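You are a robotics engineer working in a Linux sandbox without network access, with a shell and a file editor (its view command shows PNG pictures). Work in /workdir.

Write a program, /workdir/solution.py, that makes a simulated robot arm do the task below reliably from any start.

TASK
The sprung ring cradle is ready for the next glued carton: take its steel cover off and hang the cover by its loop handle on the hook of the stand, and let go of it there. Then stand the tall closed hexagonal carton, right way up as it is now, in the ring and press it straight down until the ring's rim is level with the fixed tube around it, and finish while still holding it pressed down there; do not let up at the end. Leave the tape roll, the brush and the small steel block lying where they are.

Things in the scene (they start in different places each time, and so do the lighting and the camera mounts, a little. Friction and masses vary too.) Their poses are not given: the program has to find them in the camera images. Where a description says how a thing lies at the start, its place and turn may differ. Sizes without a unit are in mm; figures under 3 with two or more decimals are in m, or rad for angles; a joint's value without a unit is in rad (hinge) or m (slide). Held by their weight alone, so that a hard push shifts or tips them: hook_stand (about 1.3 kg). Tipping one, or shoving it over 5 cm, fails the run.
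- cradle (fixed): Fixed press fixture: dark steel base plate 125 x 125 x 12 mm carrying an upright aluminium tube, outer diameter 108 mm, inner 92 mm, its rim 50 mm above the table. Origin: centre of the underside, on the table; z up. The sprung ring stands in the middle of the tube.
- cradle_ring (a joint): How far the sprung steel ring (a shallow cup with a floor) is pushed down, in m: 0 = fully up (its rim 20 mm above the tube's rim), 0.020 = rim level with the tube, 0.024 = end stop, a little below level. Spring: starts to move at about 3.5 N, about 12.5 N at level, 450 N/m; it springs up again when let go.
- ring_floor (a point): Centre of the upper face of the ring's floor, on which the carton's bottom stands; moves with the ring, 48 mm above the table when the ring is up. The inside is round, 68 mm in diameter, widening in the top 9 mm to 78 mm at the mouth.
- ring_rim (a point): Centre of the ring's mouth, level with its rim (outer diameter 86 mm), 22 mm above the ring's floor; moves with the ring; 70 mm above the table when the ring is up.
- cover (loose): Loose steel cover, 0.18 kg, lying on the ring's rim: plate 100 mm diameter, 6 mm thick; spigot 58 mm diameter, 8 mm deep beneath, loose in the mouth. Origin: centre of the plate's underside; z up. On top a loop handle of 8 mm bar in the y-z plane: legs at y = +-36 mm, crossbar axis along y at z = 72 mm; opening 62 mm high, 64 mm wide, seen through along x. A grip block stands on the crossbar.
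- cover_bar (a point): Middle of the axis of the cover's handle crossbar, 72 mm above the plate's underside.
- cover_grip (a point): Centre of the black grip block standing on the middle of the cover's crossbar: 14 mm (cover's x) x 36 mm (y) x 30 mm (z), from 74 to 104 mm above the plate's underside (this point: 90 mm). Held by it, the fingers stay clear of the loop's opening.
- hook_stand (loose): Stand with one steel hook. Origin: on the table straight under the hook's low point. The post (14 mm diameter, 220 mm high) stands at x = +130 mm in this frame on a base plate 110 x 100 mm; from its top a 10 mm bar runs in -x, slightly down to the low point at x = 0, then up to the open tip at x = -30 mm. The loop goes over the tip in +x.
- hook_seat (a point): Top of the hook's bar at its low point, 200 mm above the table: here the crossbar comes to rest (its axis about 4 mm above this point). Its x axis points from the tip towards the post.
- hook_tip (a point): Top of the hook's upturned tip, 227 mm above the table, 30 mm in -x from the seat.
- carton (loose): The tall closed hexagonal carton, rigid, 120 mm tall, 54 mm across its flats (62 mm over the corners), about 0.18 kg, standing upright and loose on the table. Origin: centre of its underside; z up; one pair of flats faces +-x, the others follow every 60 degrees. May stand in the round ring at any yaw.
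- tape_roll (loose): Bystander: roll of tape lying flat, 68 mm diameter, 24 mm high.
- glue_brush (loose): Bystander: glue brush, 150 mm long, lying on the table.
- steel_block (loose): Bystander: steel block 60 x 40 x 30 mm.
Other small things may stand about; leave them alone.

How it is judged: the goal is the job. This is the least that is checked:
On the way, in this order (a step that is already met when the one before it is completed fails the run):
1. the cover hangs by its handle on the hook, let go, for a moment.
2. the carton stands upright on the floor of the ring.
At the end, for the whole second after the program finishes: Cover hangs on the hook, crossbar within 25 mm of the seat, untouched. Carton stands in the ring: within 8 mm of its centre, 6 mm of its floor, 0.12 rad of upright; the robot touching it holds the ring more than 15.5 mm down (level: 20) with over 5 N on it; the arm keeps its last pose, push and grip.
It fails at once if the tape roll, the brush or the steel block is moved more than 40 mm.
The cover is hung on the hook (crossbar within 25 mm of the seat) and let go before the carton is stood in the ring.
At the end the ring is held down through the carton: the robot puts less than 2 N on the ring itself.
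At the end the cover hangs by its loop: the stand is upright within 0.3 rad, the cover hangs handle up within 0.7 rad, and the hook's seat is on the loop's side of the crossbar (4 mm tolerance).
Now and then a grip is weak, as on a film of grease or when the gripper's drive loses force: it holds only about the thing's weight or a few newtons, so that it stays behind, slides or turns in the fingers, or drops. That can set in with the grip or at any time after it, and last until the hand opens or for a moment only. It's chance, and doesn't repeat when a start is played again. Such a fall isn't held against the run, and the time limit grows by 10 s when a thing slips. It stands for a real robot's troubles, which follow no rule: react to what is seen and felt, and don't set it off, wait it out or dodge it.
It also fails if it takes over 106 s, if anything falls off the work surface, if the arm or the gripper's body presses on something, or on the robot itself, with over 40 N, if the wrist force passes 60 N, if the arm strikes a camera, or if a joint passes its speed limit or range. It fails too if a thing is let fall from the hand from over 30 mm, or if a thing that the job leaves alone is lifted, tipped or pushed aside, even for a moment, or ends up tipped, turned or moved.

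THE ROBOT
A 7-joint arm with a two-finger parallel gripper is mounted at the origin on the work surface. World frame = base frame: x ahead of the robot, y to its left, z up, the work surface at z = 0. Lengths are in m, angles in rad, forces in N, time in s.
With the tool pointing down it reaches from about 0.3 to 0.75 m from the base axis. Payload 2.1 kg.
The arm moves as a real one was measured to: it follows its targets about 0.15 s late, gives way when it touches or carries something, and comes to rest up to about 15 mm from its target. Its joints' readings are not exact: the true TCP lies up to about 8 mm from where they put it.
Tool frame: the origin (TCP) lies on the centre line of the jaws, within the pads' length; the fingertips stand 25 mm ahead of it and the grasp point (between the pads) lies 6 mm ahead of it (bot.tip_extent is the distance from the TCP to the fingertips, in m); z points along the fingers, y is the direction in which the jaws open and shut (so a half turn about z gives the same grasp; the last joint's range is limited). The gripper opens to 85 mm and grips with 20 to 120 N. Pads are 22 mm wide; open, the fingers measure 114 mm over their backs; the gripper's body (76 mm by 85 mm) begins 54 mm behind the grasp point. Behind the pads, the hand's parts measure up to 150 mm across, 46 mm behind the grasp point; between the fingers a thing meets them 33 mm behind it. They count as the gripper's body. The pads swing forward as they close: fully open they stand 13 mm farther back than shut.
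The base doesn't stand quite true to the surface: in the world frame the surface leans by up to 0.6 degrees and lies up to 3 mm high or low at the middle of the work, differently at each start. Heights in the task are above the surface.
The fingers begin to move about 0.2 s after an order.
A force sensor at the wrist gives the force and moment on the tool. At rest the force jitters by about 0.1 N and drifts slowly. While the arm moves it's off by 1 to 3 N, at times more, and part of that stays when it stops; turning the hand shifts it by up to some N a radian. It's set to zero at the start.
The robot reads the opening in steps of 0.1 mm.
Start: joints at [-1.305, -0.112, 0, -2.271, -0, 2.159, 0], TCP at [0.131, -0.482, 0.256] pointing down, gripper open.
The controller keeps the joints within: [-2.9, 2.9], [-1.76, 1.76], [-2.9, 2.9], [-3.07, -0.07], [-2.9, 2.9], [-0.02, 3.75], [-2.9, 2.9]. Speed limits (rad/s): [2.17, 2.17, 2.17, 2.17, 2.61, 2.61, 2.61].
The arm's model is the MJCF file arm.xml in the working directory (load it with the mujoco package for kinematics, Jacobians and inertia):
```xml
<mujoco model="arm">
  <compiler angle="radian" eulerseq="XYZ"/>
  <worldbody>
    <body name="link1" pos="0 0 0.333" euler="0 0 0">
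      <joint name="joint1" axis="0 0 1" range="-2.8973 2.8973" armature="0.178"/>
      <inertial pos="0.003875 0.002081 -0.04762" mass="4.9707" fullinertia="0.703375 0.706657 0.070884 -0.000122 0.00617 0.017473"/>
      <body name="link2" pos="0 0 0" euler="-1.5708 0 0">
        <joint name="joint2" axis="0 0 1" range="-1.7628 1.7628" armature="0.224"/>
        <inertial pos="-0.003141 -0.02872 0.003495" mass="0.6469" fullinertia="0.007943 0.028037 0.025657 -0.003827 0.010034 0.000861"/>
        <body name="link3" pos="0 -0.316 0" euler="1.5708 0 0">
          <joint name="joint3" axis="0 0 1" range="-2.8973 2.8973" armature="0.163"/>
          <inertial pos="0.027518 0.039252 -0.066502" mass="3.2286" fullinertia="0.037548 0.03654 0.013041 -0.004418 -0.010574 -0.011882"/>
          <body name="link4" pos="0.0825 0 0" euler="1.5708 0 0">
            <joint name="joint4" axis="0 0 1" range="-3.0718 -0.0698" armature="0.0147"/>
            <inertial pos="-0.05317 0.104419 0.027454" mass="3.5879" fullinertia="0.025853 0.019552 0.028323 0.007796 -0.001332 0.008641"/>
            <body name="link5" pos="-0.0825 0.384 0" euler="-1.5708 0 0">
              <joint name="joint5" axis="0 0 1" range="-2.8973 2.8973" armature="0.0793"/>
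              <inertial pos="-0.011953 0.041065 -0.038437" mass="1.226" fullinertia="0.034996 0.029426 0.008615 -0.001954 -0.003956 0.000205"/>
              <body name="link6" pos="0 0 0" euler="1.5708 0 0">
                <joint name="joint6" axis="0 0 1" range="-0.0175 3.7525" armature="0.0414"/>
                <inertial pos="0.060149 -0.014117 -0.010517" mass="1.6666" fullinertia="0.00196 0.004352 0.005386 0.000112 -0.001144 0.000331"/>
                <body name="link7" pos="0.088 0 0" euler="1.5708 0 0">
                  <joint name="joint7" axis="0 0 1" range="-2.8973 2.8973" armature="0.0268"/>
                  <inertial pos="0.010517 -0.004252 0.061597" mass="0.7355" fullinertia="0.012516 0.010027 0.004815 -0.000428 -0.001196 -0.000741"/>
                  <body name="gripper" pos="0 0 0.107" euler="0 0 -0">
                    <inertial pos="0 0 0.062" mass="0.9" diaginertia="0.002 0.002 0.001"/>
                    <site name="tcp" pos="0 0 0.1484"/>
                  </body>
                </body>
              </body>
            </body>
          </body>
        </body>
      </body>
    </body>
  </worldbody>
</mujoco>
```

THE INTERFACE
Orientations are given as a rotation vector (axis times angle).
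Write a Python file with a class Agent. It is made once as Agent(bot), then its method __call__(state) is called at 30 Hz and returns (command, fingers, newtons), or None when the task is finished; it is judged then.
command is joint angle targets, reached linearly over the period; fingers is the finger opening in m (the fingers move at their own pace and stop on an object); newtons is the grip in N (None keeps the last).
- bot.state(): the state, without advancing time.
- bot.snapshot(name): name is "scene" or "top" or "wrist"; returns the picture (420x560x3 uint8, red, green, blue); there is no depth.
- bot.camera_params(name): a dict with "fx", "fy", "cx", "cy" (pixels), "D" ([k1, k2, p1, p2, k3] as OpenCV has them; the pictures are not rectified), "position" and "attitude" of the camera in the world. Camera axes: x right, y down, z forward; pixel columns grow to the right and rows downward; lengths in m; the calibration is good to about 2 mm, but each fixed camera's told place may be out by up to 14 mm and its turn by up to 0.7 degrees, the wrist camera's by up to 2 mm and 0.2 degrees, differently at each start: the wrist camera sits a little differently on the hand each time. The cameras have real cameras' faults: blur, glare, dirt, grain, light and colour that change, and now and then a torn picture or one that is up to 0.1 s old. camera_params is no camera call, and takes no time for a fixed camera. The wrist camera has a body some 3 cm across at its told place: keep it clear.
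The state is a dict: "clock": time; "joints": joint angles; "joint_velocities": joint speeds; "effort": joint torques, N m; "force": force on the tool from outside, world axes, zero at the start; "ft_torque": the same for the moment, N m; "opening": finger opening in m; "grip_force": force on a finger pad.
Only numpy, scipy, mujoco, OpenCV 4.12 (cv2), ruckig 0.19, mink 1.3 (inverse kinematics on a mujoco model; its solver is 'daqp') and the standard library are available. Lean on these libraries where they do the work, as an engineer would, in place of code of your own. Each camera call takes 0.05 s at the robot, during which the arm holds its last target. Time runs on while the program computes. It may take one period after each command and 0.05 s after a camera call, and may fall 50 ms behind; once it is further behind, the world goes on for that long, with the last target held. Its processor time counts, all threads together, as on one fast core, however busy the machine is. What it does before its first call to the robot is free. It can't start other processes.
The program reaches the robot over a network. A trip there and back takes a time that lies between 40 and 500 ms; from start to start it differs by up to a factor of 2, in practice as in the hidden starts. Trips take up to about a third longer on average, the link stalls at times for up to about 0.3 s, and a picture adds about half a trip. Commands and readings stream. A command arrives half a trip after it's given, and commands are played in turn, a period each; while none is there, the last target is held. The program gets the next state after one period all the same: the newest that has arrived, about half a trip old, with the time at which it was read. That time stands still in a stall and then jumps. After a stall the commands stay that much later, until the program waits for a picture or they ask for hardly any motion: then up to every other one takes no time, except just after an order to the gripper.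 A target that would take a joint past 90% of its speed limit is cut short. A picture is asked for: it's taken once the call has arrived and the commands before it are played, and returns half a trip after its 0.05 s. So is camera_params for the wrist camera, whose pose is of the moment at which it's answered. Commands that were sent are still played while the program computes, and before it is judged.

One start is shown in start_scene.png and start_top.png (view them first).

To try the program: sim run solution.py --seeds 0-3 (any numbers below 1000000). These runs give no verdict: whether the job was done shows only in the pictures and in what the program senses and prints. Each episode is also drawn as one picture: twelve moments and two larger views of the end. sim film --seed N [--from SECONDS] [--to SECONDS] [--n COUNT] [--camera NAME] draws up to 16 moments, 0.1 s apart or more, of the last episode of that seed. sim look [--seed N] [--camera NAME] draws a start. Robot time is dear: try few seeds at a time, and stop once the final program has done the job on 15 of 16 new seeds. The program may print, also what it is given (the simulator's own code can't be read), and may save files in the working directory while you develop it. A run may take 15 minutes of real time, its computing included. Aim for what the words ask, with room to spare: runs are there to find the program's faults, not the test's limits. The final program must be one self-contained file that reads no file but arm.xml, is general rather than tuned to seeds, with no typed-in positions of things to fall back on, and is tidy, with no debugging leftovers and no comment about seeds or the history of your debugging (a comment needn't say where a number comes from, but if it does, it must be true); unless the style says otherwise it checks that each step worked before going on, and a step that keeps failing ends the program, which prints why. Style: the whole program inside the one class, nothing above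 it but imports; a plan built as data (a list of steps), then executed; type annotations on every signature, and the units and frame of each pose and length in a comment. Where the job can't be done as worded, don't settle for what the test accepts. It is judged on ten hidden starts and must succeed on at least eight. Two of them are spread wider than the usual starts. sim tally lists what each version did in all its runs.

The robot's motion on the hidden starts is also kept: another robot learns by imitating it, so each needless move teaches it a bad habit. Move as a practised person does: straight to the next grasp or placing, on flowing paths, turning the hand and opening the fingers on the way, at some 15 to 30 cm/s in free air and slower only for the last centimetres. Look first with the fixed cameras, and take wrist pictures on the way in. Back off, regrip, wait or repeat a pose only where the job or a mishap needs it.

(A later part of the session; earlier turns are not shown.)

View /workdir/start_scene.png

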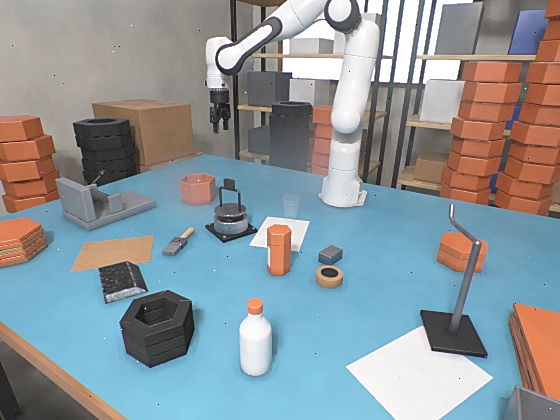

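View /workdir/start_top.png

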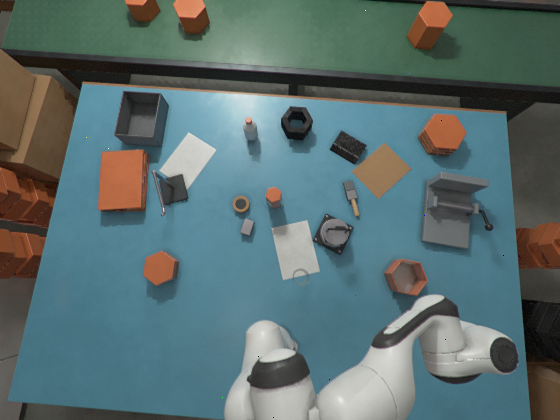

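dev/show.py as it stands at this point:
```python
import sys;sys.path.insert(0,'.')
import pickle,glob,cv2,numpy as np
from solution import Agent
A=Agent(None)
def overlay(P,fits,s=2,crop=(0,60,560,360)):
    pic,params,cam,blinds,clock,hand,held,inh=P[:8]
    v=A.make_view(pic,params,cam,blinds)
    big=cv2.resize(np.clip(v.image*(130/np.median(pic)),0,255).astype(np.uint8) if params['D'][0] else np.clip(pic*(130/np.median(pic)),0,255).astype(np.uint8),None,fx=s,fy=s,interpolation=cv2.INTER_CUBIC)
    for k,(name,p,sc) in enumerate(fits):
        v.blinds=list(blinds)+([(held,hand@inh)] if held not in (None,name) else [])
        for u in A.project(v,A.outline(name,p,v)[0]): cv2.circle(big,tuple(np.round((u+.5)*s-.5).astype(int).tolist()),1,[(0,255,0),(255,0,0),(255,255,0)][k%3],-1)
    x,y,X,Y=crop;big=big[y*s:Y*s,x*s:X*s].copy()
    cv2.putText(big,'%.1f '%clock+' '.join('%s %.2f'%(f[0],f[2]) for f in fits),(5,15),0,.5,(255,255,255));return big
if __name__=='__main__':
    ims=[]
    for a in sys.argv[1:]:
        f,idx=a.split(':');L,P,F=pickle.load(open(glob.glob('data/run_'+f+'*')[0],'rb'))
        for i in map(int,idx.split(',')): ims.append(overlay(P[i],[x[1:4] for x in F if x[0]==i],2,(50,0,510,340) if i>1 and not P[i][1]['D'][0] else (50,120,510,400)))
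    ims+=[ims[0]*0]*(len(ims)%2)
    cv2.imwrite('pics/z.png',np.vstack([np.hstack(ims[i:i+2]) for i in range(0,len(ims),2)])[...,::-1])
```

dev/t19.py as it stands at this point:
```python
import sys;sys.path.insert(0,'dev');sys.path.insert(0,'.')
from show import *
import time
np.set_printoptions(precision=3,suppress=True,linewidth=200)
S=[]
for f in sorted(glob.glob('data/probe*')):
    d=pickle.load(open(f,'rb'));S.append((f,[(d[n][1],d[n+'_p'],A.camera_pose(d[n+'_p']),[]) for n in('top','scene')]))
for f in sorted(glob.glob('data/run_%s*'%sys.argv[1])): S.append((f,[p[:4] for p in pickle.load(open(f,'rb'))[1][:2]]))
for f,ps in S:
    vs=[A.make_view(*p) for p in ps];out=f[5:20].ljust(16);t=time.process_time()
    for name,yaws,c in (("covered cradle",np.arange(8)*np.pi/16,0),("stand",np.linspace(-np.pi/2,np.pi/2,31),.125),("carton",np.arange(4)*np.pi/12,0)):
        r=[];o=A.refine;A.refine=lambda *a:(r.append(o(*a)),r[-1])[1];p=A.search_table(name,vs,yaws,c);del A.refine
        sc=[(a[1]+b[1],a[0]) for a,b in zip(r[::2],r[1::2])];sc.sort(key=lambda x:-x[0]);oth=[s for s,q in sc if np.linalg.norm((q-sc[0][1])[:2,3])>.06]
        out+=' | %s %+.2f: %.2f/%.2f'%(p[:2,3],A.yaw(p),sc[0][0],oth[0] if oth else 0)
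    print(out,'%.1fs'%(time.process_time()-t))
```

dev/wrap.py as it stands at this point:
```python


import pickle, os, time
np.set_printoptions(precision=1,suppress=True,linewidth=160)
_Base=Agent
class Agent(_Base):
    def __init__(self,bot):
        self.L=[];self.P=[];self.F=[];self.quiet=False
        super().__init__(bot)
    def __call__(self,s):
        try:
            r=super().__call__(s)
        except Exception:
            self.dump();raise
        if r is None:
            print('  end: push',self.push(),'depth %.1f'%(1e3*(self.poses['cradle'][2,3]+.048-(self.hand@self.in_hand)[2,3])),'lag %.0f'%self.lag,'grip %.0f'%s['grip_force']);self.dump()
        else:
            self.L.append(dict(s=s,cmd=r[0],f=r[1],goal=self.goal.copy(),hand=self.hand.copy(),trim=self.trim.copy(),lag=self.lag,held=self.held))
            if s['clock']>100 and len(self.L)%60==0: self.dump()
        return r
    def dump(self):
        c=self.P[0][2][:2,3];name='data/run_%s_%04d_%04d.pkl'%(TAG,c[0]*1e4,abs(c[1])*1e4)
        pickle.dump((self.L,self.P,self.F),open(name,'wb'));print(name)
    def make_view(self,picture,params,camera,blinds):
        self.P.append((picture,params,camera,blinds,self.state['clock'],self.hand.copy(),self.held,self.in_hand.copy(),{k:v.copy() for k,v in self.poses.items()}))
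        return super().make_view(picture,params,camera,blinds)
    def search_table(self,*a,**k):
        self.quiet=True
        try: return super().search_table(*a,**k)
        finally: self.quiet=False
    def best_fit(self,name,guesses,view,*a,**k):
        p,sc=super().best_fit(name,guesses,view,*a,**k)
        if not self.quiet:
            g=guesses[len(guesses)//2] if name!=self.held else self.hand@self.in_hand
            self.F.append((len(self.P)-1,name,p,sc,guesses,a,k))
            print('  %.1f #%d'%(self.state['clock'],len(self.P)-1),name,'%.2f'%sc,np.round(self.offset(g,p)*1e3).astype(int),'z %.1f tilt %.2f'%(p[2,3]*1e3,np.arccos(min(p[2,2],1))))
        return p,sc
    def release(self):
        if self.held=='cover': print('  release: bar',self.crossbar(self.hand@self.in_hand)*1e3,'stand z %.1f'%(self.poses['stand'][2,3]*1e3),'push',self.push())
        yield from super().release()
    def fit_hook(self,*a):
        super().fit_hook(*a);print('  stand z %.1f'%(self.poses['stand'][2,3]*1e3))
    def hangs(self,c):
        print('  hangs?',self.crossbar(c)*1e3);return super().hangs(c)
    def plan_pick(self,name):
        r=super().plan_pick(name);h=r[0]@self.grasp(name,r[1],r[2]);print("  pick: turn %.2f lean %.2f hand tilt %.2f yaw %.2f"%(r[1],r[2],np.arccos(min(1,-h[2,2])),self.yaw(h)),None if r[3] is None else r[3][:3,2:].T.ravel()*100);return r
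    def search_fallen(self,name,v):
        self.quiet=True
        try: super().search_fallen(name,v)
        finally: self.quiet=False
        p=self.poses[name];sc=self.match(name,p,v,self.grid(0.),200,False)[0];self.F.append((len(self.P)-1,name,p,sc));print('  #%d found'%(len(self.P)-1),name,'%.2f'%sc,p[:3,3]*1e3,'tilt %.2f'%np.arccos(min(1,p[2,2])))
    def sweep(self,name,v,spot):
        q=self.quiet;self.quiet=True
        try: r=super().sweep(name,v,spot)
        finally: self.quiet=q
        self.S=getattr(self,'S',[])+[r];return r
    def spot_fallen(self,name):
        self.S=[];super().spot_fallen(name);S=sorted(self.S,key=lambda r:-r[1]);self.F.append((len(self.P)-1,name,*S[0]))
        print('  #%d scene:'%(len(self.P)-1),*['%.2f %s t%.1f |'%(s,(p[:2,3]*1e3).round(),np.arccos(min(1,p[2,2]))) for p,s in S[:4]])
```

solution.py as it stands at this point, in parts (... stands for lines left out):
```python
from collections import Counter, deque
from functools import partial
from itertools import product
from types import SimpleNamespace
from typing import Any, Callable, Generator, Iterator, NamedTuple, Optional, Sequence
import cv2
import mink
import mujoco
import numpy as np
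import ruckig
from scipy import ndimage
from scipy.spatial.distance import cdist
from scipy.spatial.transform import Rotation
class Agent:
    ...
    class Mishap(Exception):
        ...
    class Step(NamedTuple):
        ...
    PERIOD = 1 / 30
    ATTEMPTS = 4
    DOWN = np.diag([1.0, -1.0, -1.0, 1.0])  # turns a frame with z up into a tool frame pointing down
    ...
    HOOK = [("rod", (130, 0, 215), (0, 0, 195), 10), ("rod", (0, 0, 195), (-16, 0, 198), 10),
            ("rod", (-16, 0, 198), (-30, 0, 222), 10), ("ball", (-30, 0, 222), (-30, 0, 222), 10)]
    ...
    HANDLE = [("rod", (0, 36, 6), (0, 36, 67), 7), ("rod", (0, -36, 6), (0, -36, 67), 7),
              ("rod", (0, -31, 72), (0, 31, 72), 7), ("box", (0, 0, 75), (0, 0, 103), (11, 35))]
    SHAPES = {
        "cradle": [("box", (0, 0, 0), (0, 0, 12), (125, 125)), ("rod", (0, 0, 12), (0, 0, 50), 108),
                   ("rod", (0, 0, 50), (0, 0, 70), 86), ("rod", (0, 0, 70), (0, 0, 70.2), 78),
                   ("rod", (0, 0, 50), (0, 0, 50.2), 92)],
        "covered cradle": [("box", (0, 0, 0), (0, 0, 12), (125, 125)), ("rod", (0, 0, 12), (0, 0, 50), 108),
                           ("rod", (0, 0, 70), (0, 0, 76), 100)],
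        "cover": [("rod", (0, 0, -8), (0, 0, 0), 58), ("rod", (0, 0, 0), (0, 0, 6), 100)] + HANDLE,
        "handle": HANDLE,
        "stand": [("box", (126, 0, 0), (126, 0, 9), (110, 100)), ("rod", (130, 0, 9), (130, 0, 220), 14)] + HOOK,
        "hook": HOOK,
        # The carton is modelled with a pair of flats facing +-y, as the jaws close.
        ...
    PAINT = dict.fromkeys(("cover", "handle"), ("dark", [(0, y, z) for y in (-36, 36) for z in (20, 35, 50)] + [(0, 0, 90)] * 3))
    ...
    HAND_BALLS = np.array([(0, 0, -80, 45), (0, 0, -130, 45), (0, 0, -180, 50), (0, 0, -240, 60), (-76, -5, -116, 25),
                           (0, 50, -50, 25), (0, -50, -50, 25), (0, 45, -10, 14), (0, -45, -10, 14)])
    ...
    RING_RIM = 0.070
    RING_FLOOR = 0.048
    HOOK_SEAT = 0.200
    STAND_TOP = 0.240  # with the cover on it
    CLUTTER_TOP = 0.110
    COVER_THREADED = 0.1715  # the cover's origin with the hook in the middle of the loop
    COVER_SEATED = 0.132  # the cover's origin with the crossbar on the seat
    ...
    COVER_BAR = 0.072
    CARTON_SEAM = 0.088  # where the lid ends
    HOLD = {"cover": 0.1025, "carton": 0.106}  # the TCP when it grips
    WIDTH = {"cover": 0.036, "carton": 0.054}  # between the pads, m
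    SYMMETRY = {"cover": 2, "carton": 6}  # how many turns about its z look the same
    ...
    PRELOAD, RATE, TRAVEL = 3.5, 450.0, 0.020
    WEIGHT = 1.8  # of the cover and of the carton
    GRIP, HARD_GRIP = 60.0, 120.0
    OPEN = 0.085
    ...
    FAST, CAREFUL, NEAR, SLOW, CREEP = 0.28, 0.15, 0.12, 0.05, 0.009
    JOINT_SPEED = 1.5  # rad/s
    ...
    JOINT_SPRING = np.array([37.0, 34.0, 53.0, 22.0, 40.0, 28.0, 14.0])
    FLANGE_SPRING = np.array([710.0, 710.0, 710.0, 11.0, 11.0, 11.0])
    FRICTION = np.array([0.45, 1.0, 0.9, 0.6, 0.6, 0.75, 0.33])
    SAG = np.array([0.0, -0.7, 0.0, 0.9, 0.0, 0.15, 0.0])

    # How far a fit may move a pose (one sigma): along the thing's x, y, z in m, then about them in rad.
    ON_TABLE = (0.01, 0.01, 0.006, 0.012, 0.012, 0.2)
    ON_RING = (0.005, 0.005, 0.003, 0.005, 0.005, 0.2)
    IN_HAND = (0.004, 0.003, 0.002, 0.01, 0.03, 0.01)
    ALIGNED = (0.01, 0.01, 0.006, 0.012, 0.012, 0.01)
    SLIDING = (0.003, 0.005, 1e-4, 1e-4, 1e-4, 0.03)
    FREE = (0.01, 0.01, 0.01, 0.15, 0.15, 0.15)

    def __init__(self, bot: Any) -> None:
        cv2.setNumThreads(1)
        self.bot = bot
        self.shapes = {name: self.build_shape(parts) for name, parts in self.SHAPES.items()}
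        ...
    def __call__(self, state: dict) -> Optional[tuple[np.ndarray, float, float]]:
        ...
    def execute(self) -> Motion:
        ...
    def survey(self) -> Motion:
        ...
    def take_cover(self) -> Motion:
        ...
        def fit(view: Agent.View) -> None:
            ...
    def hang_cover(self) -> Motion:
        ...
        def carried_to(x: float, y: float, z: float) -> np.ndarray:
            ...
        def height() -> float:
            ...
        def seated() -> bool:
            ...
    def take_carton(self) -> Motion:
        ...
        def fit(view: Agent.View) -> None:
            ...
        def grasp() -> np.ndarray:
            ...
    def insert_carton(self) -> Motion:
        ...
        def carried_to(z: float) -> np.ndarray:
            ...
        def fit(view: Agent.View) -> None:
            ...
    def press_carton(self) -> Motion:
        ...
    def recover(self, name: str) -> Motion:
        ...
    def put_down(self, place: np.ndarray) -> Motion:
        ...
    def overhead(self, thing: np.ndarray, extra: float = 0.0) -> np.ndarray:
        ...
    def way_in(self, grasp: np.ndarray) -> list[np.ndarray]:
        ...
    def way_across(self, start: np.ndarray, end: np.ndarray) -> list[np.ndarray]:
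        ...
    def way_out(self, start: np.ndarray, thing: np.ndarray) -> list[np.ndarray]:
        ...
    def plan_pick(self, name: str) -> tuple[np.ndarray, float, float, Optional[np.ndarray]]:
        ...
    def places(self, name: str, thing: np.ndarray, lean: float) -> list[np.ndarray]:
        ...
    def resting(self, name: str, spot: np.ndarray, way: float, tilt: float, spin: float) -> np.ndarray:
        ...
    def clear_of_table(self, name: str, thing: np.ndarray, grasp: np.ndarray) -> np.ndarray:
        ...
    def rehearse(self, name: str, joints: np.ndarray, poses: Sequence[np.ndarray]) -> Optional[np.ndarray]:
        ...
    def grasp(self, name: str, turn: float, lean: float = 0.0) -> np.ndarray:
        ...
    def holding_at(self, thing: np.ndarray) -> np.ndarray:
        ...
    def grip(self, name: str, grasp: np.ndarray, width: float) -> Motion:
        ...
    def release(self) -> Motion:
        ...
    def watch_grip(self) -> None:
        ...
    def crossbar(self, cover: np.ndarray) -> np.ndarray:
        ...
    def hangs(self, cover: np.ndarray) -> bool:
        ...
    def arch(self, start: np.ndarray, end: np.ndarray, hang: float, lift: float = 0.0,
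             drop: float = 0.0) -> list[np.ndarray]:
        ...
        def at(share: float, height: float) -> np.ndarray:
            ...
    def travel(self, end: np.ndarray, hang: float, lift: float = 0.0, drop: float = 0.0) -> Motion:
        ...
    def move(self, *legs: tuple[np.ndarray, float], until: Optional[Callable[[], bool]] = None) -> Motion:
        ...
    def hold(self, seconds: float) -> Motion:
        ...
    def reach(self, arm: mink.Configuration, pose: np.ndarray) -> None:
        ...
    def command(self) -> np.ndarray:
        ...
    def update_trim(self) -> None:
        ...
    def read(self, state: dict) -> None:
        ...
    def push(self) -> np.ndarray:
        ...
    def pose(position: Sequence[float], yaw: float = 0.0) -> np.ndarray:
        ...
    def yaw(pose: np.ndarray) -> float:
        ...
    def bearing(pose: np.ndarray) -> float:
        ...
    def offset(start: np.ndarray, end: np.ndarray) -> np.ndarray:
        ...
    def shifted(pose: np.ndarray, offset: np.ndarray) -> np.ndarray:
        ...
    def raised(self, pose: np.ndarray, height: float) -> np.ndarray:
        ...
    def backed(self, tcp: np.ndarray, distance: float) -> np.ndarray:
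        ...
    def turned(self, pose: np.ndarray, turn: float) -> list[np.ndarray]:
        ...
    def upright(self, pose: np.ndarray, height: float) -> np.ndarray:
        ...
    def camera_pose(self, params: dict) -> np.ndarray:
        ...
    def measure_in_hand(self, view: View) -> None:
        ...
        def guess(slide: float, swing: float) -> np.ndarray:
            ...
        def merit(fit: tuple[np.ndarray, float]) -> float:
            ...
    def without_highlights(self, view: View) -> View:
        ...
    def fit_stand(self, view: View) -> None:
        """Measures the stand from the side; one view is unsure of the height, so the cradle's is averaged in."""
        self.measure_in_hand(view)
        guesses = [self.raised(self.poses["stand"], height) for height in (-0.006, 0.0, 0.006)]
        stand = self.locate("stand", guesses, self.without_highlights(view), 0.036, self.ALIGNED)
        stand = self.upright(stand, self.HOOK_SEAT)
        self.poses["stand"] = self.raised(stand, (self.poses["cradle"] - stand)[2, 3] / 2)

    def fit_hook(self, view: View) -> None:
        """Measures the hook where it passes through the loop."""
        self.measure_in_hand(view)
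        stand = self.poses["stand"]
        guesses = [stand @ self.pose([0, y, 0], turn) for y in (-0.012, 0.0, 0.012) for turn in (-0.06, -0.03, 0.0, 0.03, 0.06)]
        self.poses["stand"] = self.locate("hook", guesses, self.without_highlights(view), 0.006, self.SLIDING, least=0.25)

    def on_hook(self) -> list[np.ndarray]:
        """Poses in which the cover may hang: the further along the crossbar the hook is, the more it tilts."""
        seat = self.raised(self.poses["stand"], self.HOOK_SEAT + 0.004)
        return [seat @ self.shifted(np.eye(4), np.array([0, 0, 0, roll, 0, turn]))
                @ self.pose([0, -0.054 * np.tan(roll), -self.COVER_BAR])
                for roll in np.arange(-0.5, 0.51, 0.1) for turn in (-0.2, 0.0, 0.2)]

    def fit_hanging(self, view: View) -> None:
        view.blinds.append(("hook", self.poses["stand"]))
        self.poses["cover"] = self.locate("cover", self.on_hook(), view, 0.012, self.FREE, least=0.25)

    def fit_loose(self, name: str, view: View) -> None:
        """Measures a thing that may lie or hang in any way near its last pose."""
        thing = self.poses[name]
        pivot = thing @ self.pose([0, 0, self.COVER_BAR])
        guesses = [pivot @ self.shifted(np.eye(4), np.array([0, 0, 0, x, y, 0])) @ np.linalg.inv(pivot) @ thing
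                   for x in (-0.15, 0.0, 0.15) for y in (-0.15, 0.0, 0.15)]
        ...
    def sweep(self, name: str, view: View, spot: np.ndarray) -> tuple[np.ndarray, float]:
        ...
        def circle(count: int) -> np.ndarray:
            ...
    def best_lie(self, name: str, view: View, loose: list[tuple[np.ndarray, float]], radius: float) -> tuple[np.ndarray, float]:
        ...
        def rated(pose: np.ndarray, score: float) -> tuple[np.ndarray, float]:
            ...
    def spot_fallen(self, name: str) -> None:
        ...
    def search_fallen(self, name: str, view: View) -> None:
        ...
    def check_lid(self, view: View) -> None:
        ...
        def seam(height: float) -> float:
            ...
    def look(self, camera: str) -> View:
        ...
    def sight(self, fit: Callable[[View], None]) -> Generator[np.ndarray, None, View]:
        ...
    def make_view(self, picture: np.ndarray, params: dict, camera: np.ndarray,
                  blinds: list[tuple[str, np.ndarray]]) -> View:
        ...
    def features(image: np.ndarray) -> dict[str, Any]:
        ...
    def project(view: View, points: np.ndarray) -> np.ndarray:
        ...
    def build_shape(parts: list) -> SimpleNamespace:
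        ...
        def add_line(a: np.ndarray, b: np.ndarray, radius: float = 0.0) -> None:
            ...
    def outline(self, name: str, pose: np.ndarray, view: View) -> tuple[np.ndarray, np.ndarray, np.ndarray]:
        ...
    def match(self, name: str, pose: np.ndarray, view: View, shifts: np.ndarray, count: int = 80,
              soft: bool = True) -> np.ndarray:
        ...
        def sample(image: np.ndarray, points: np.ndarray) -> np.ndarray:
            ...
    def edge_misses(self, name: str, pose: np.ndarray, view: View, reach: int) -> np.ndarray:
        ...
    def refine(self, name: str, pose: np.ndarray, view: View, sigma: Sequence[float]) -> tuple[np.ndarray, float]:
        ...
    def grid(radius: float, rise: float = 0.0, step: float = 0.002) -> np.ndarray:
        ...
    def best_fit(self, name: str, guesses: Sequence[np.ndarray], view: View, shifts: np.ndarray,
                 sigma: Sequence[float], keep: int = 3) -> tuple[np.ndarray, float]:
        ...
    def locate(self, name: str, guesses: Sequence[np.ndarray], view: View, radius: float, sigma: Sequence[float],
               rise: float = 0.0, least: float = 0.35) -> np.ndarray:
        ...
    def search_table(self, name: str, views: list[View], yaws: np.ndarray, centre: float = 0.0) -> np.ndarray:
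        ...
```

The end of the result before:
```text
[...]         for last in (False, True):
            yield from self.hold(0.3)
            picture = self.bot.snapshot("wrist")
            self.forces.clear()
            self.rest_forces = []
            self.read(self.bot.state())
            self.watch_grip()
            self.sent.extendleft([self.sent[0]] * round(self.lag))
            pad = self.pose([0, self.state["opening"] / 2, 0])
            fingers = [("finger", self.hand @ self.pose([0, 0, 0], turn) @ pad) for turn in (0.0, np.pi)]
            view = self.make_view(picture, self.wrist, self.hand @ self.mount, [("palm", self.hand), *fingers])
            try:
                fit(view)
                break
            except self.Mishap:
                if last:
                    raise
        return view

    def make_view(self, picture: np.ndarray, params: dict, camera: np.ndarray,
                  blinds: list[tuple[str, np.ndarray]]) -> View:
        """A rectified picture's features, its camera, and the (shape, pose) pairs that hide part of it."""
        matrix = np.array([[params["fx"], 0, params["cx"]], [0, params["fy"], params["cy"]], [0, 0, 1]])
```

```bash
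cd /workdir && cat > dev/t20.py <<'E'
import sys;sys.path.insert(0,'dev');sys.path.insert(0,'.')
from show import *
from types import SimpleNamespace as NS
np.set_printoptions(precision=1,suppress=True,linewidth=200,sign='+')
ims=[]
for f in sorted(glob.glob('data/run_[d-z]*')):
    L,P,F=pickle.load(open(f,'rb'))
    for i,name in sorted({x[:2] for x in F}):
        if name!='hook': continue
        A.hand,A.held,A.in_hand=P[i][5:8];A.poses=dict(P[i][8]);v=A.make_view(*P[i][:4]);A.measure_in_hand(v);st=A.poses['stand'];d=A.without_highlights(v)
        out=f[9:16]+' #%2d'%i
        r=[]
        for w in (v,d):
            for y in np.arange(-.018,.019,.006):
                p,s=A.best_fit('hook',[st@A.pose([0,y,0],t) for t in (-.03,0,.03)],w,A.grid(.004),(0.003, 0.005, 1e-4, 1e-4, 1e-4, 0.02),1)
                ss=[A.match('hook',p,u,A.grid(0.),200,False)[0] for u in (v,d)]
                o=A.offset(st,p);loc=(np.linalg.inv(st)@p)[:2,3]
                r.append((sum(ss)/2-8*abs(loc[1])-1.0*abs(o[5]),loc*1e3,p,ss,o[5]))
        r.sort(key=lambda x:-x[0]);o=[x for x in r if abs(x[1][1]-r[0][1][1])>3.5]
        out+=' | %.2f %s yaw %.3f (%.2f %.2f) next %.2f %s'%(r[0][0],r[0][1],r[0][4],*r[0][3],o[0][0],o[0][1])
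        print(out);ims.append(overlay(P[i],[('hook',r[0][2],0)],3,(240,160,320,330)))
ims+=[ims[0]*0]*(-len(ims)%8)
cv2.imwrite('pics/z.png',np.vstack([np.hstack(ims[i:i+8]) for i in range(0,len(ims),8)])[...,::-1])
E
python dev/t20.py
```

View /workdir/pics/z.png

```text
d_2485_ # 4 | 0.40 [-4.4 +4. ] yaw -0.010 (0.50 0.39) next 0.15 [-1.9 -5.8]
d_2522_ # 4 | 0.59 [+3.3 +2.8] yaw -0.003 (0.74 0.50) next 0.00 [+2.  -7.2]
d_2556_ # 4 | 0.35 [+5.  +1.3] yaw 0.041 (0.38 0.42) next 0.16 [+4.4 +8.3]
d_2847_ # 4 | 0.20 [+0.4 +2. ] yaw -0.001 (0.29 0.13) next 0.05 [+3.8 -2. ]
iA_2655 # 9 | 0.54 [-2.6 -0.5] yaw 0.005 (0.56 0.54) next 0.09 [-2.9 +4.6]
iA_2783 #10 | 0.38 [-3.6 +0.1] yaw -0.002 (0.53 0.23) next 0.08 [ -1.1 +24. ]
iB_2541 #11 | 0.42 [+1.4 +1. ] yaw 0.025 (0.50 0.40) next 0.22 [-0.9 +5.4]
iB_2541 #25 | 0.29 [+0.3 +8.6] yaw 0.020 (0.46 0.30) next 0.23 [ +0.1 +13.4]
iC_2485 # 4 | 0.42 [-4.6 +3.4] yaw -0.009 (0.52 0.39) next 0.17 [-1.6 -6.5]
iC_2485 # 8 | 0.26 [ +0.1 -14.3] yaw 0.033 (0.52 0.31) next -0.12 [+2.9 -5.7]
```

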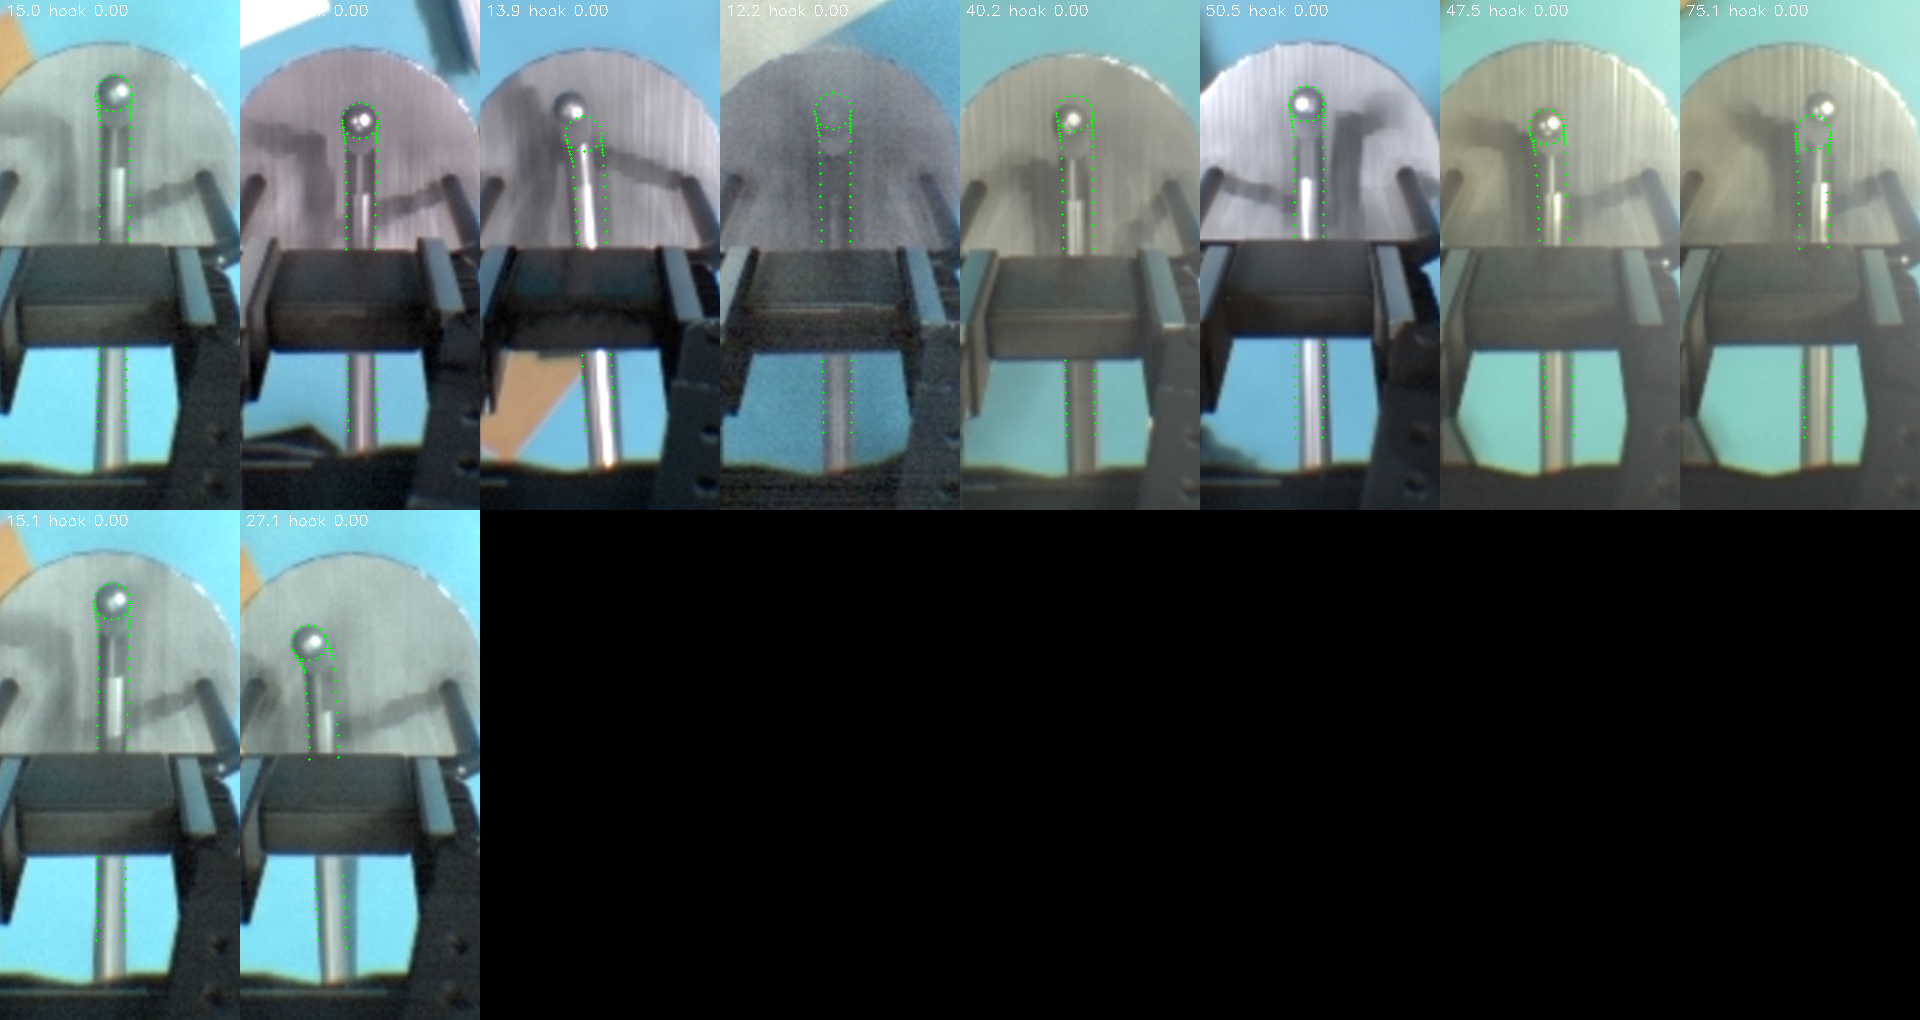

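```bash
cd /workdir && python - <<'E'
exec(open('dev/ed.py').read())
between('    def fit_hook(self','    def on_hook(','''    def fit_hook(self, view: View) -> None:
        """Measures the hook where it passes through the loop; its shadow and its highlight both resemble it."""
        def merit(pose: np.ndarray) -> float:
            """The match with and without highlights, less a little for straying from the last measurement."""
            matches = [self.match("hook", pose, each, self.grid(0.0), 200, soft=False)[0] for each in views]
            stray = self.offset(np.eye(4), np.linalg.inv(stand) @ pose)
            return np.mean(matches) - 8.0 * abs(stray[1]) - abs(stray[5])

        self.measure_in_hand(view)
        stand, views, fits = self.poses["stand"], (view, self.without_highlights(view)), []
        for each, y in product(views, np.arange(-3, 4) * 0.006):
            guesses = [stand @ self.pose([x, y, 0], turn) for x in (-0.006, 0.006) for turn in (-0.03, 0.0, 0.03)]
            fits.append(self.best_fit("hook", guesses, each, self.grid(0.004), self.SLIDING, keep=1)[0])
        hook = max(fits, key=merit)
        if merit(hook) < 0.08:
            raise self.Mishap("the hook is not seen in the loop")
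        self.poses["stand"] = hook

''')
rep("SLIDING = (0.003, 0.005, 1e-4, 1e-4, 1e-4, 0.03)","SLIDING = (0.003, 0.005, 1e-4, 1e-4, 1e-4, 0.02)")
save()
E
cat > dev/t21.py <<'E'
import sys,time;sys.path.insert(0,'dev');sys.path.insert(0,'.')
from show import *
np.set_printoptions(precision=1,suppress=True,linewidth=200,sign='+')
ims=[]
for f in sorted(glob.glob('data/run_%s*'%sys.argv[1])):
    L,P,F=pickle.load(open(f,'rb'))
    for i,name in sorted({x[:2] for x in F}):
        if name!='hook': continue
        A.hand,A.held,A.in_hand=P[i][5:8];A.poses=dict(P[i][8]);v=A.make_view(*P[i][:4]);st=A.poses['stand'];t=time.process_time()
        try: A.fit_hook(v)
        except A.Mishap as e: print(e)
        p=A.poses['stand'];print(f[9:16],i,A.offset(np.eye(4),np.linalg.inv(st)@p)*1e3,'%.2f s'%(time.process_time()-t))
        ims.append(overlay(P[i],[('hook',p,0)],3,(240,160,320,330)))
ims+=[ims[0]*0]*(-len(ims)%8)
cv2.imwrite('pics/z.png',np.vstack([np.hstack(ims[i:i+8]) for i in range(0,len(ims),8)])[...,::-1])
E
python dev/t21.py '[d-z]'
```

View /workdir/pics/z.png

```text
d_2485_ 4 [ -4.4  +4.   +0.   -0.   +0.  -10. ] 0.36 s
d_2522_ 4 [+3.3 +2.8 +0.  +0.  +0.  -3.5] 0.37 s
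d_2556_ 4 [+11.3  +2.3  +0.   -0.   +0.  +30.7] 0.37 s
d_2847_ 4 [-8.3 +2.  +0.  -0.  -0.  -0.2] 0.30 s
iA_2655 9 [ -2.5  -1.3  +0.   +0.   +0.  +18.5] 0.38 s
iA_2783 10 [-3.8 +0.2 -0.  -0.  +0.  -0.3] 0.36 s
iB_2541 11 [+4.9 +2.5 +0.  +0.  +0.  +6.5] 0.37 s
iB_2541 25 [ +8.7 +10.1  +0.   +0.   +0.   +3.3] 0.36 s
iC_2485 4 [-4.4 +3.3 +0.  -0.  -0.  -7.8] 0.37 s
iC_2485 8 [ +0.2 -14.3  +0.   -0.   -0.  +32.6] 0.35 s
```

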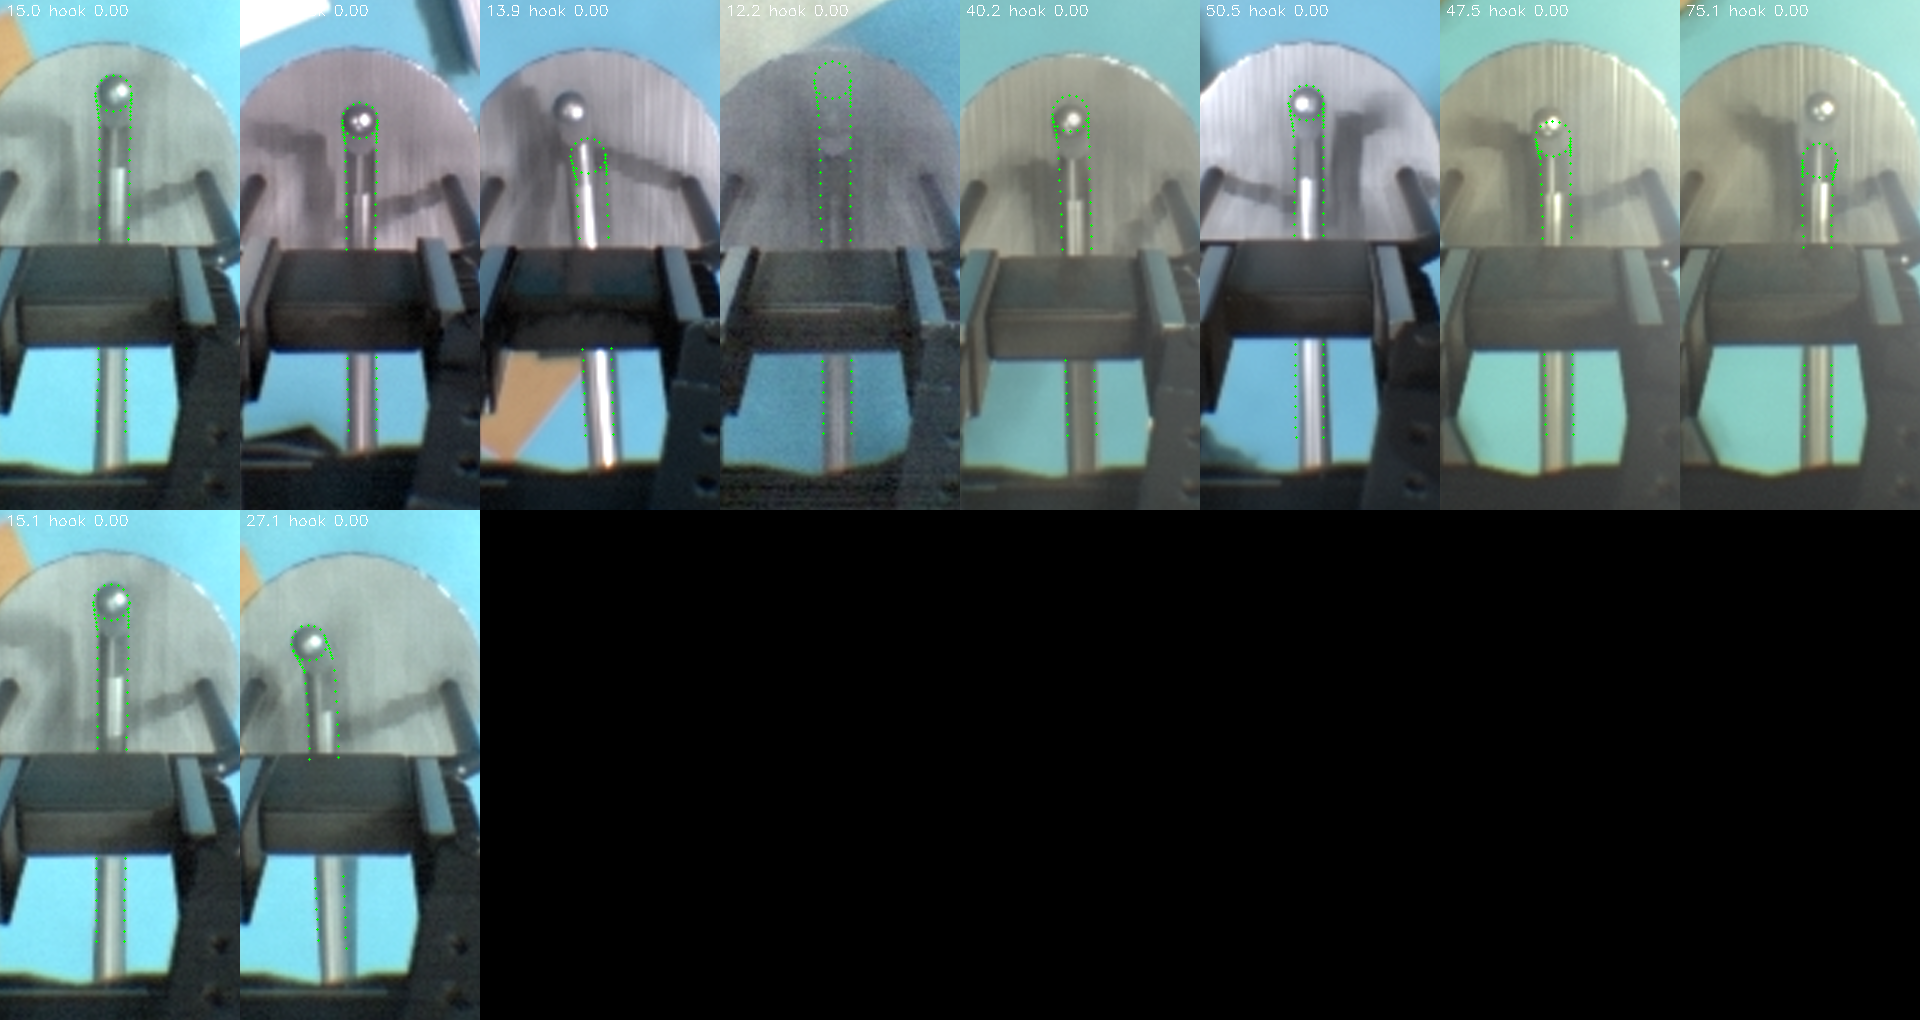

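```bash
cd /workdir && python - <<'E'
exec(open('dev/ed.py').read())
between('    def fit_hook(self','    def on_hook(','''    def fit_hook(self, view: View) -> None:
        """Measures how far to one side the hook passes through the loop; its shadow and its highlight resemble it."""
        def merit(shift: np.ndarray) -> float:
            """The match with and without highlights, less a little for the shift (a pose in the stand's frame)."""
            matches = [self.match("hook", stand @ shift, each, self.grid(0.0), 200, soft=False)[0] for each in views]
            return np.mean(matches) - 8.0 * abs(shift[1, 3]) - abs(self.yaw(shift))

        self.measure_in_hand(view)
        stand, views, shifts = self.poses["stand"], (view, self.without_highlights(view)), []
        for each, y in product(views, np.arange(-3, 4) * 0.006):
            guesses = [stand @ self.pose([0, y, 0], turn) for turn in (-0.03, 0.0, 0.03)]
            hook, _ = self.best_fit("hook", guesses, each, self.grid(0.004), self.SLIDING, keep=1)
            shifts.append(np.linalg.inv(stand) @ hook)
        shift = max(shifts, key=merit)
        if merit(shift) < 0.08:
            raise self.Mishap("the hook is not seen in the loop")
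        self.poses["stand"] = stand @ self.pose([0, shift[1, 3], 0], self.yaw(shift))

''')
save()
s=open('dev/wrap.py').read()
s=s.replace('''        super().fit_hook(*a);print('  stand z %.1f'%(self.poses['stand'][2,3]*1e3))''','''        st=self.poses['stand'];self.quiet=True
        try: super().fit_hook(*a)
        finally: self.quiet=False
        self.F.append((len(self.P)-1,'hook',self.poses['stand'],0))
        print('  #%d hook'%(len(self.P)-1),self.offset(np.eye(4),np.linalg.inv(st)@self.poses['stand'])*1e3,'stand z %.1f'%(self.poses['stand'][2,3]*1e3))''')
open('dev/wrap.py','w').write(s)
E
python dev/t21.py '[d-z]'; cat dev/inj.py dev/f_*.py; sim tally | tail -30
```

```text
d_2485_ 4 [ +0.   +4.   +0.   +0.   +0.  -10.1] 0.26 s
d_2522_ 4 [+0.  +2.8 +0.  +0.  +0.  -3.4] 0.26 s
d_2556_ 4 [ +0.   +1.3  +0.   +0.   +0.  +40.6] 0.27 s
d_2847_ 4 [+0. +2. +0. +0. +0. -1.] 0.21 s
iA_2655 9 [+0.  -0.5 +0.  +0.  +0.  +4.8] 0.22 s
iA_2783 10 [-0.  +0.1 +0.  +0.  +0.  -2.3] 0.27 s
iB_2541 11 [ +0.  +1.  +0.  +0.  +0. +25.] 0.27 s
iB_2541 25 [ +0.   +8.6  +0.   +0.   +0.  +20.4] 0.23 s
iC_2485 4 [+0.  +3.4 +0.  +0.  +0.  -9. ] 0.34 s
iC_2485 8 [ +0.  -14.3  +0.   +0.   -0.  +32.7] 0.35 s

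_Logged=Agent
class Agent(_Logged):
    """dev only: fault injection"""
    def __init__(self,bot):
        super().__init__(bot);self.todo=dict(FAULTS);self.opening=0
    def __call__(self,s):
        r=super().__call__(s)
        if r is None: return r
        f=self.todo.get('drop '+str(self.held))
        if f and f(self): del self.todo['drop '+self.held];self.opening=8;print('  INJECT drop',self.held,round(s['clock'],1))
        if self.opening: self.opening-=1;return r[0],self.held_width+.012,r[2]
        return r
    def fit_hook(self,v):
        super().fit_hook(v)
        if 'askew' in self.todo: self.poses['stand']=self.poses['stand']@self.pose([0,self.todo.pop('askew'),0]);print('  INJECT askew')
    def locate(self,name,*a,**k):
        p=super().locate(name,*a,**k)
        if name=='cradle' and 'offset' in self.todo: p=self.pose(self.todo.pop('offset'))@p;print('  INJECT offset')
        return p
def far(a,n,d): return np.linalg.norm((a.goal-a.poses[n])[:2,3])>d
FAULTS={'drop cover':lambda a:far(a,'cover',.15),'drop carton':lambda a:far(a,'carton',.12)}

_Logged=Agent
class Agent(_Logged):
    """dev only: fault injection"""
    def __init__(self,bot):
        super().__init__(bot);self.todo=dict(FAULTS);self.opening=0
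    def __call__(self,s):
        r=super().__call__(s)
        if r is None: return r
        f=self.todo.get('drop '+str(self.held))
        if f and f(self): del self.todo['drop '+self.held];self.opening=8;print('  INJECT drop',self.held,round(s['clock'],1))
        if self.opening: self.opening-=1;return r[0],self.held_width+.012,r[2]
        return r
    def fit_hook(self,v):
        super().fit_hook(v)
        if 'askew' in self.todo: self.poses['stand']=self.poses['stand']@self.pose([0,self.todo.pop('askew'),0]);print('  INJECT askew')
    def locate(self,name,*a,**k):
        p=super().locate(name,*a,**k)
        if name=='cradle' and 'offset' in self.todo: p=self.pose(self.todo.pop('offset'))@p;print('  INJECT offset')
        return p
def far(a,n,d): return np.linalg.norm((a.goal-a.poses[n])[:2,3])>d
FAULTS={'drop cover':lambda a:abs(a.crossbar(a.goal@a.in_hand)[1])<.01 and a.crossbar(a.goal@a.in_hand)[0]>-.085,'offset':[.004,-.004,0]}

_Logged=Agent
class Agent(_Logged):
    """dev only: fault injection"""
    def __init__(self,bot):
        super().__init__(bot);self.todo=dict(FAULTS);self.opening=0
    def __call__(self,s):
        r=super().__call__(s)
        if r is None: return r
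        f=self.todo.get('drop '+str(self.held))
        if f and f(self): del self.todo['drop '+self.held];self.opening=8;print('  INJECT drop',self.held,round(s['clock'],1))
        if self.opening: self.opening-=1;return r[0],self.held_width+.012,r[2]
        return r
    def fit_hook(self,v):
        super().fit_hook(v)
        if 'askew' in self.todo: self.poses['stand']=self.poses['stand']@self.pose([0,self.todo.pop('askew'),0]);print('  INJECT askew')
    def locate(self,name,*a,**k):
        p=super().locate(name,*a,**k)
        if name=='cradle' and 'offset' in self.todo: p=self.pose(self.todo.pop('offset'))@p;print('  INJECT offset')
        return p
def far(a,n,d): return np.linalg.norm((a.goal-a.poses[n])[:2,3])>d
FAULTS={'askew':.010,'drop carton':lambda a:not far(a,'cradle',.004)}

_Logged=Agent
class Agent(_Logged):
    """dev only: fault injection"""
    def __init__(self,bot):
        super().__init__(bot);self.todo=dict(FAULTS);self.opening=0
    def __call__(self,s):
        r=super().__call__(s)
        if r is None: return r
        f=self.todo.get('drop '+str(self.held))
        if f and f(self): del self.todo['drop '+self.held];self.opening=8;print('  INJECT drop',self.held,round(s['clock'],1))
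        if self.opening: self.opening-=1;return r[0],self.held_width+.012,r[2]
        return r
    def fit_hook(self,v):
        super().fit_hook(v)
        if 'askew' in self.todo: self.poses['stand']=self.poses['stand']@self.pose([0,self.todo.pop('askew'),0]);print('  INJECT askew')
    def locate(self,name,*a,**k):
        p=super().locate(name,*a,**k)
        if name=='cradle' and 'offset' in self.todo: p=self.pose(self.todo.pop('offset'))@p;print('  INJECT offset')
        return p
def far(a,n,d): return np.linalg.norm((a.goal-a.poses[n])[:2,3])>d
FAULTS={'offset':[.004,-.004,0],'drop cover':lambda a:far(a,'cover',.09)}

_Logged=Agent
class Agent(_Logged):
    """dev only: fault injection"""
    def __init__(self,bot):
        super().__init__(bot);self.todo=dict(FAULTS);self.opening=0
    def __call__(self,s):
        r=super().__call__(s)
        if r is None: return r
        f=self.todo.get('drop '+str(self.held))
        if f and f(self): del self.todo['drop '+self.held];self.opening=8;print('  INJECT drop',self.held,round(s['clock'],1))
        if self.opening: self.opening-=1;return r[0],self.held_width+.012,r[2]
        return r
    def fit_hook(self,v):
        super().fit_hook(v)
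        if 'askew' in self.todo: self.poses['stand']=self.poses['stand']@self.pose([0,self.todo.pop('askew'),0]);print('  INJECT askew')
    def locate(self,name,*a,**k):
        p=super().locate(name,*a,**k)
        if name=='cradle' and 'offset' in self.todo: p=self.pose(self.todo.pop('offset'))@p;print('  INJECT offset')
        return p
def far(a,n,d): return np.linalg.norm((a.goal-a.poses[n])[:2,3])>d
versions 1-3: 10 runs
version 4, dev/logged.py: 2 runs, on seeds 0-1; peak wrist force 9 N, highest fall 0 mm, largest shift of a thing to be left alone 0 mm
version 5, dev/logged.py: 4 runs, on seeds 0-3; peak wrist force 11 N, highest fall 124 mm, largest shift of a thing to be left alone 0 mm
version 6, dev/logged.py: 4 runs, on seeds 1-4; peak wrist force 15 N, highest fall 0 mm, largest shift of a thing to be left alone 0 mm
version 7, dev/logged.py: 4 runs, on seeds 1,3,5-6; peak wrist force 12 N, highest fall 0 mm, largest shift of a thing to be left alone 0 mm
version 8, dev/logged.py: 1 runs, on seeds 0; peak wrist force 3 N, highest fall 94 mm, largest shift of a thing to be left alone 6 mm
version 9, dev/logged.py: 1 runs, on seeds 2; peak wrist force 4 N, highest fall 106 mm, largest shift of a thing to be left alone 2 mm
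version 10, dev/logged.py: 1 runs, on seeds 1; peak wrist force 11 N, highest fall 46 mm, largest shift of a thing to be left alone 0 mm
version 11, dev/logged.py: 1 runs, on seeds 0; peak wrist force 27 N, highest fall 117 mm, largest shift of a thing to be left alone 32 mm
version 12, dev/logged.py: 1 runs, on seeds 2; peak wrist force 4 N, highest fall 107 mm, largest shift of a thing to be left alone 0 mm
version 13, dev/logged.py: 1 runs, on seeds 2; peak wrist force 11 N, highest fall 133 mm, largest shift of a thing to be left alone 0 mm
version 14, dev/logged.py: 1 runs, on seeds 7; peak wrist force 24 N, highest fall 120 mm, largest shift of a thing to be left alone 125 mm
version 15, dev/logged.py: 1 runs, on seeds 8; peak wrist force 26 N, highest fall 143 mm, largest shift of a thing to be left alone 37 mm
The program as it stands hasn't run.
```

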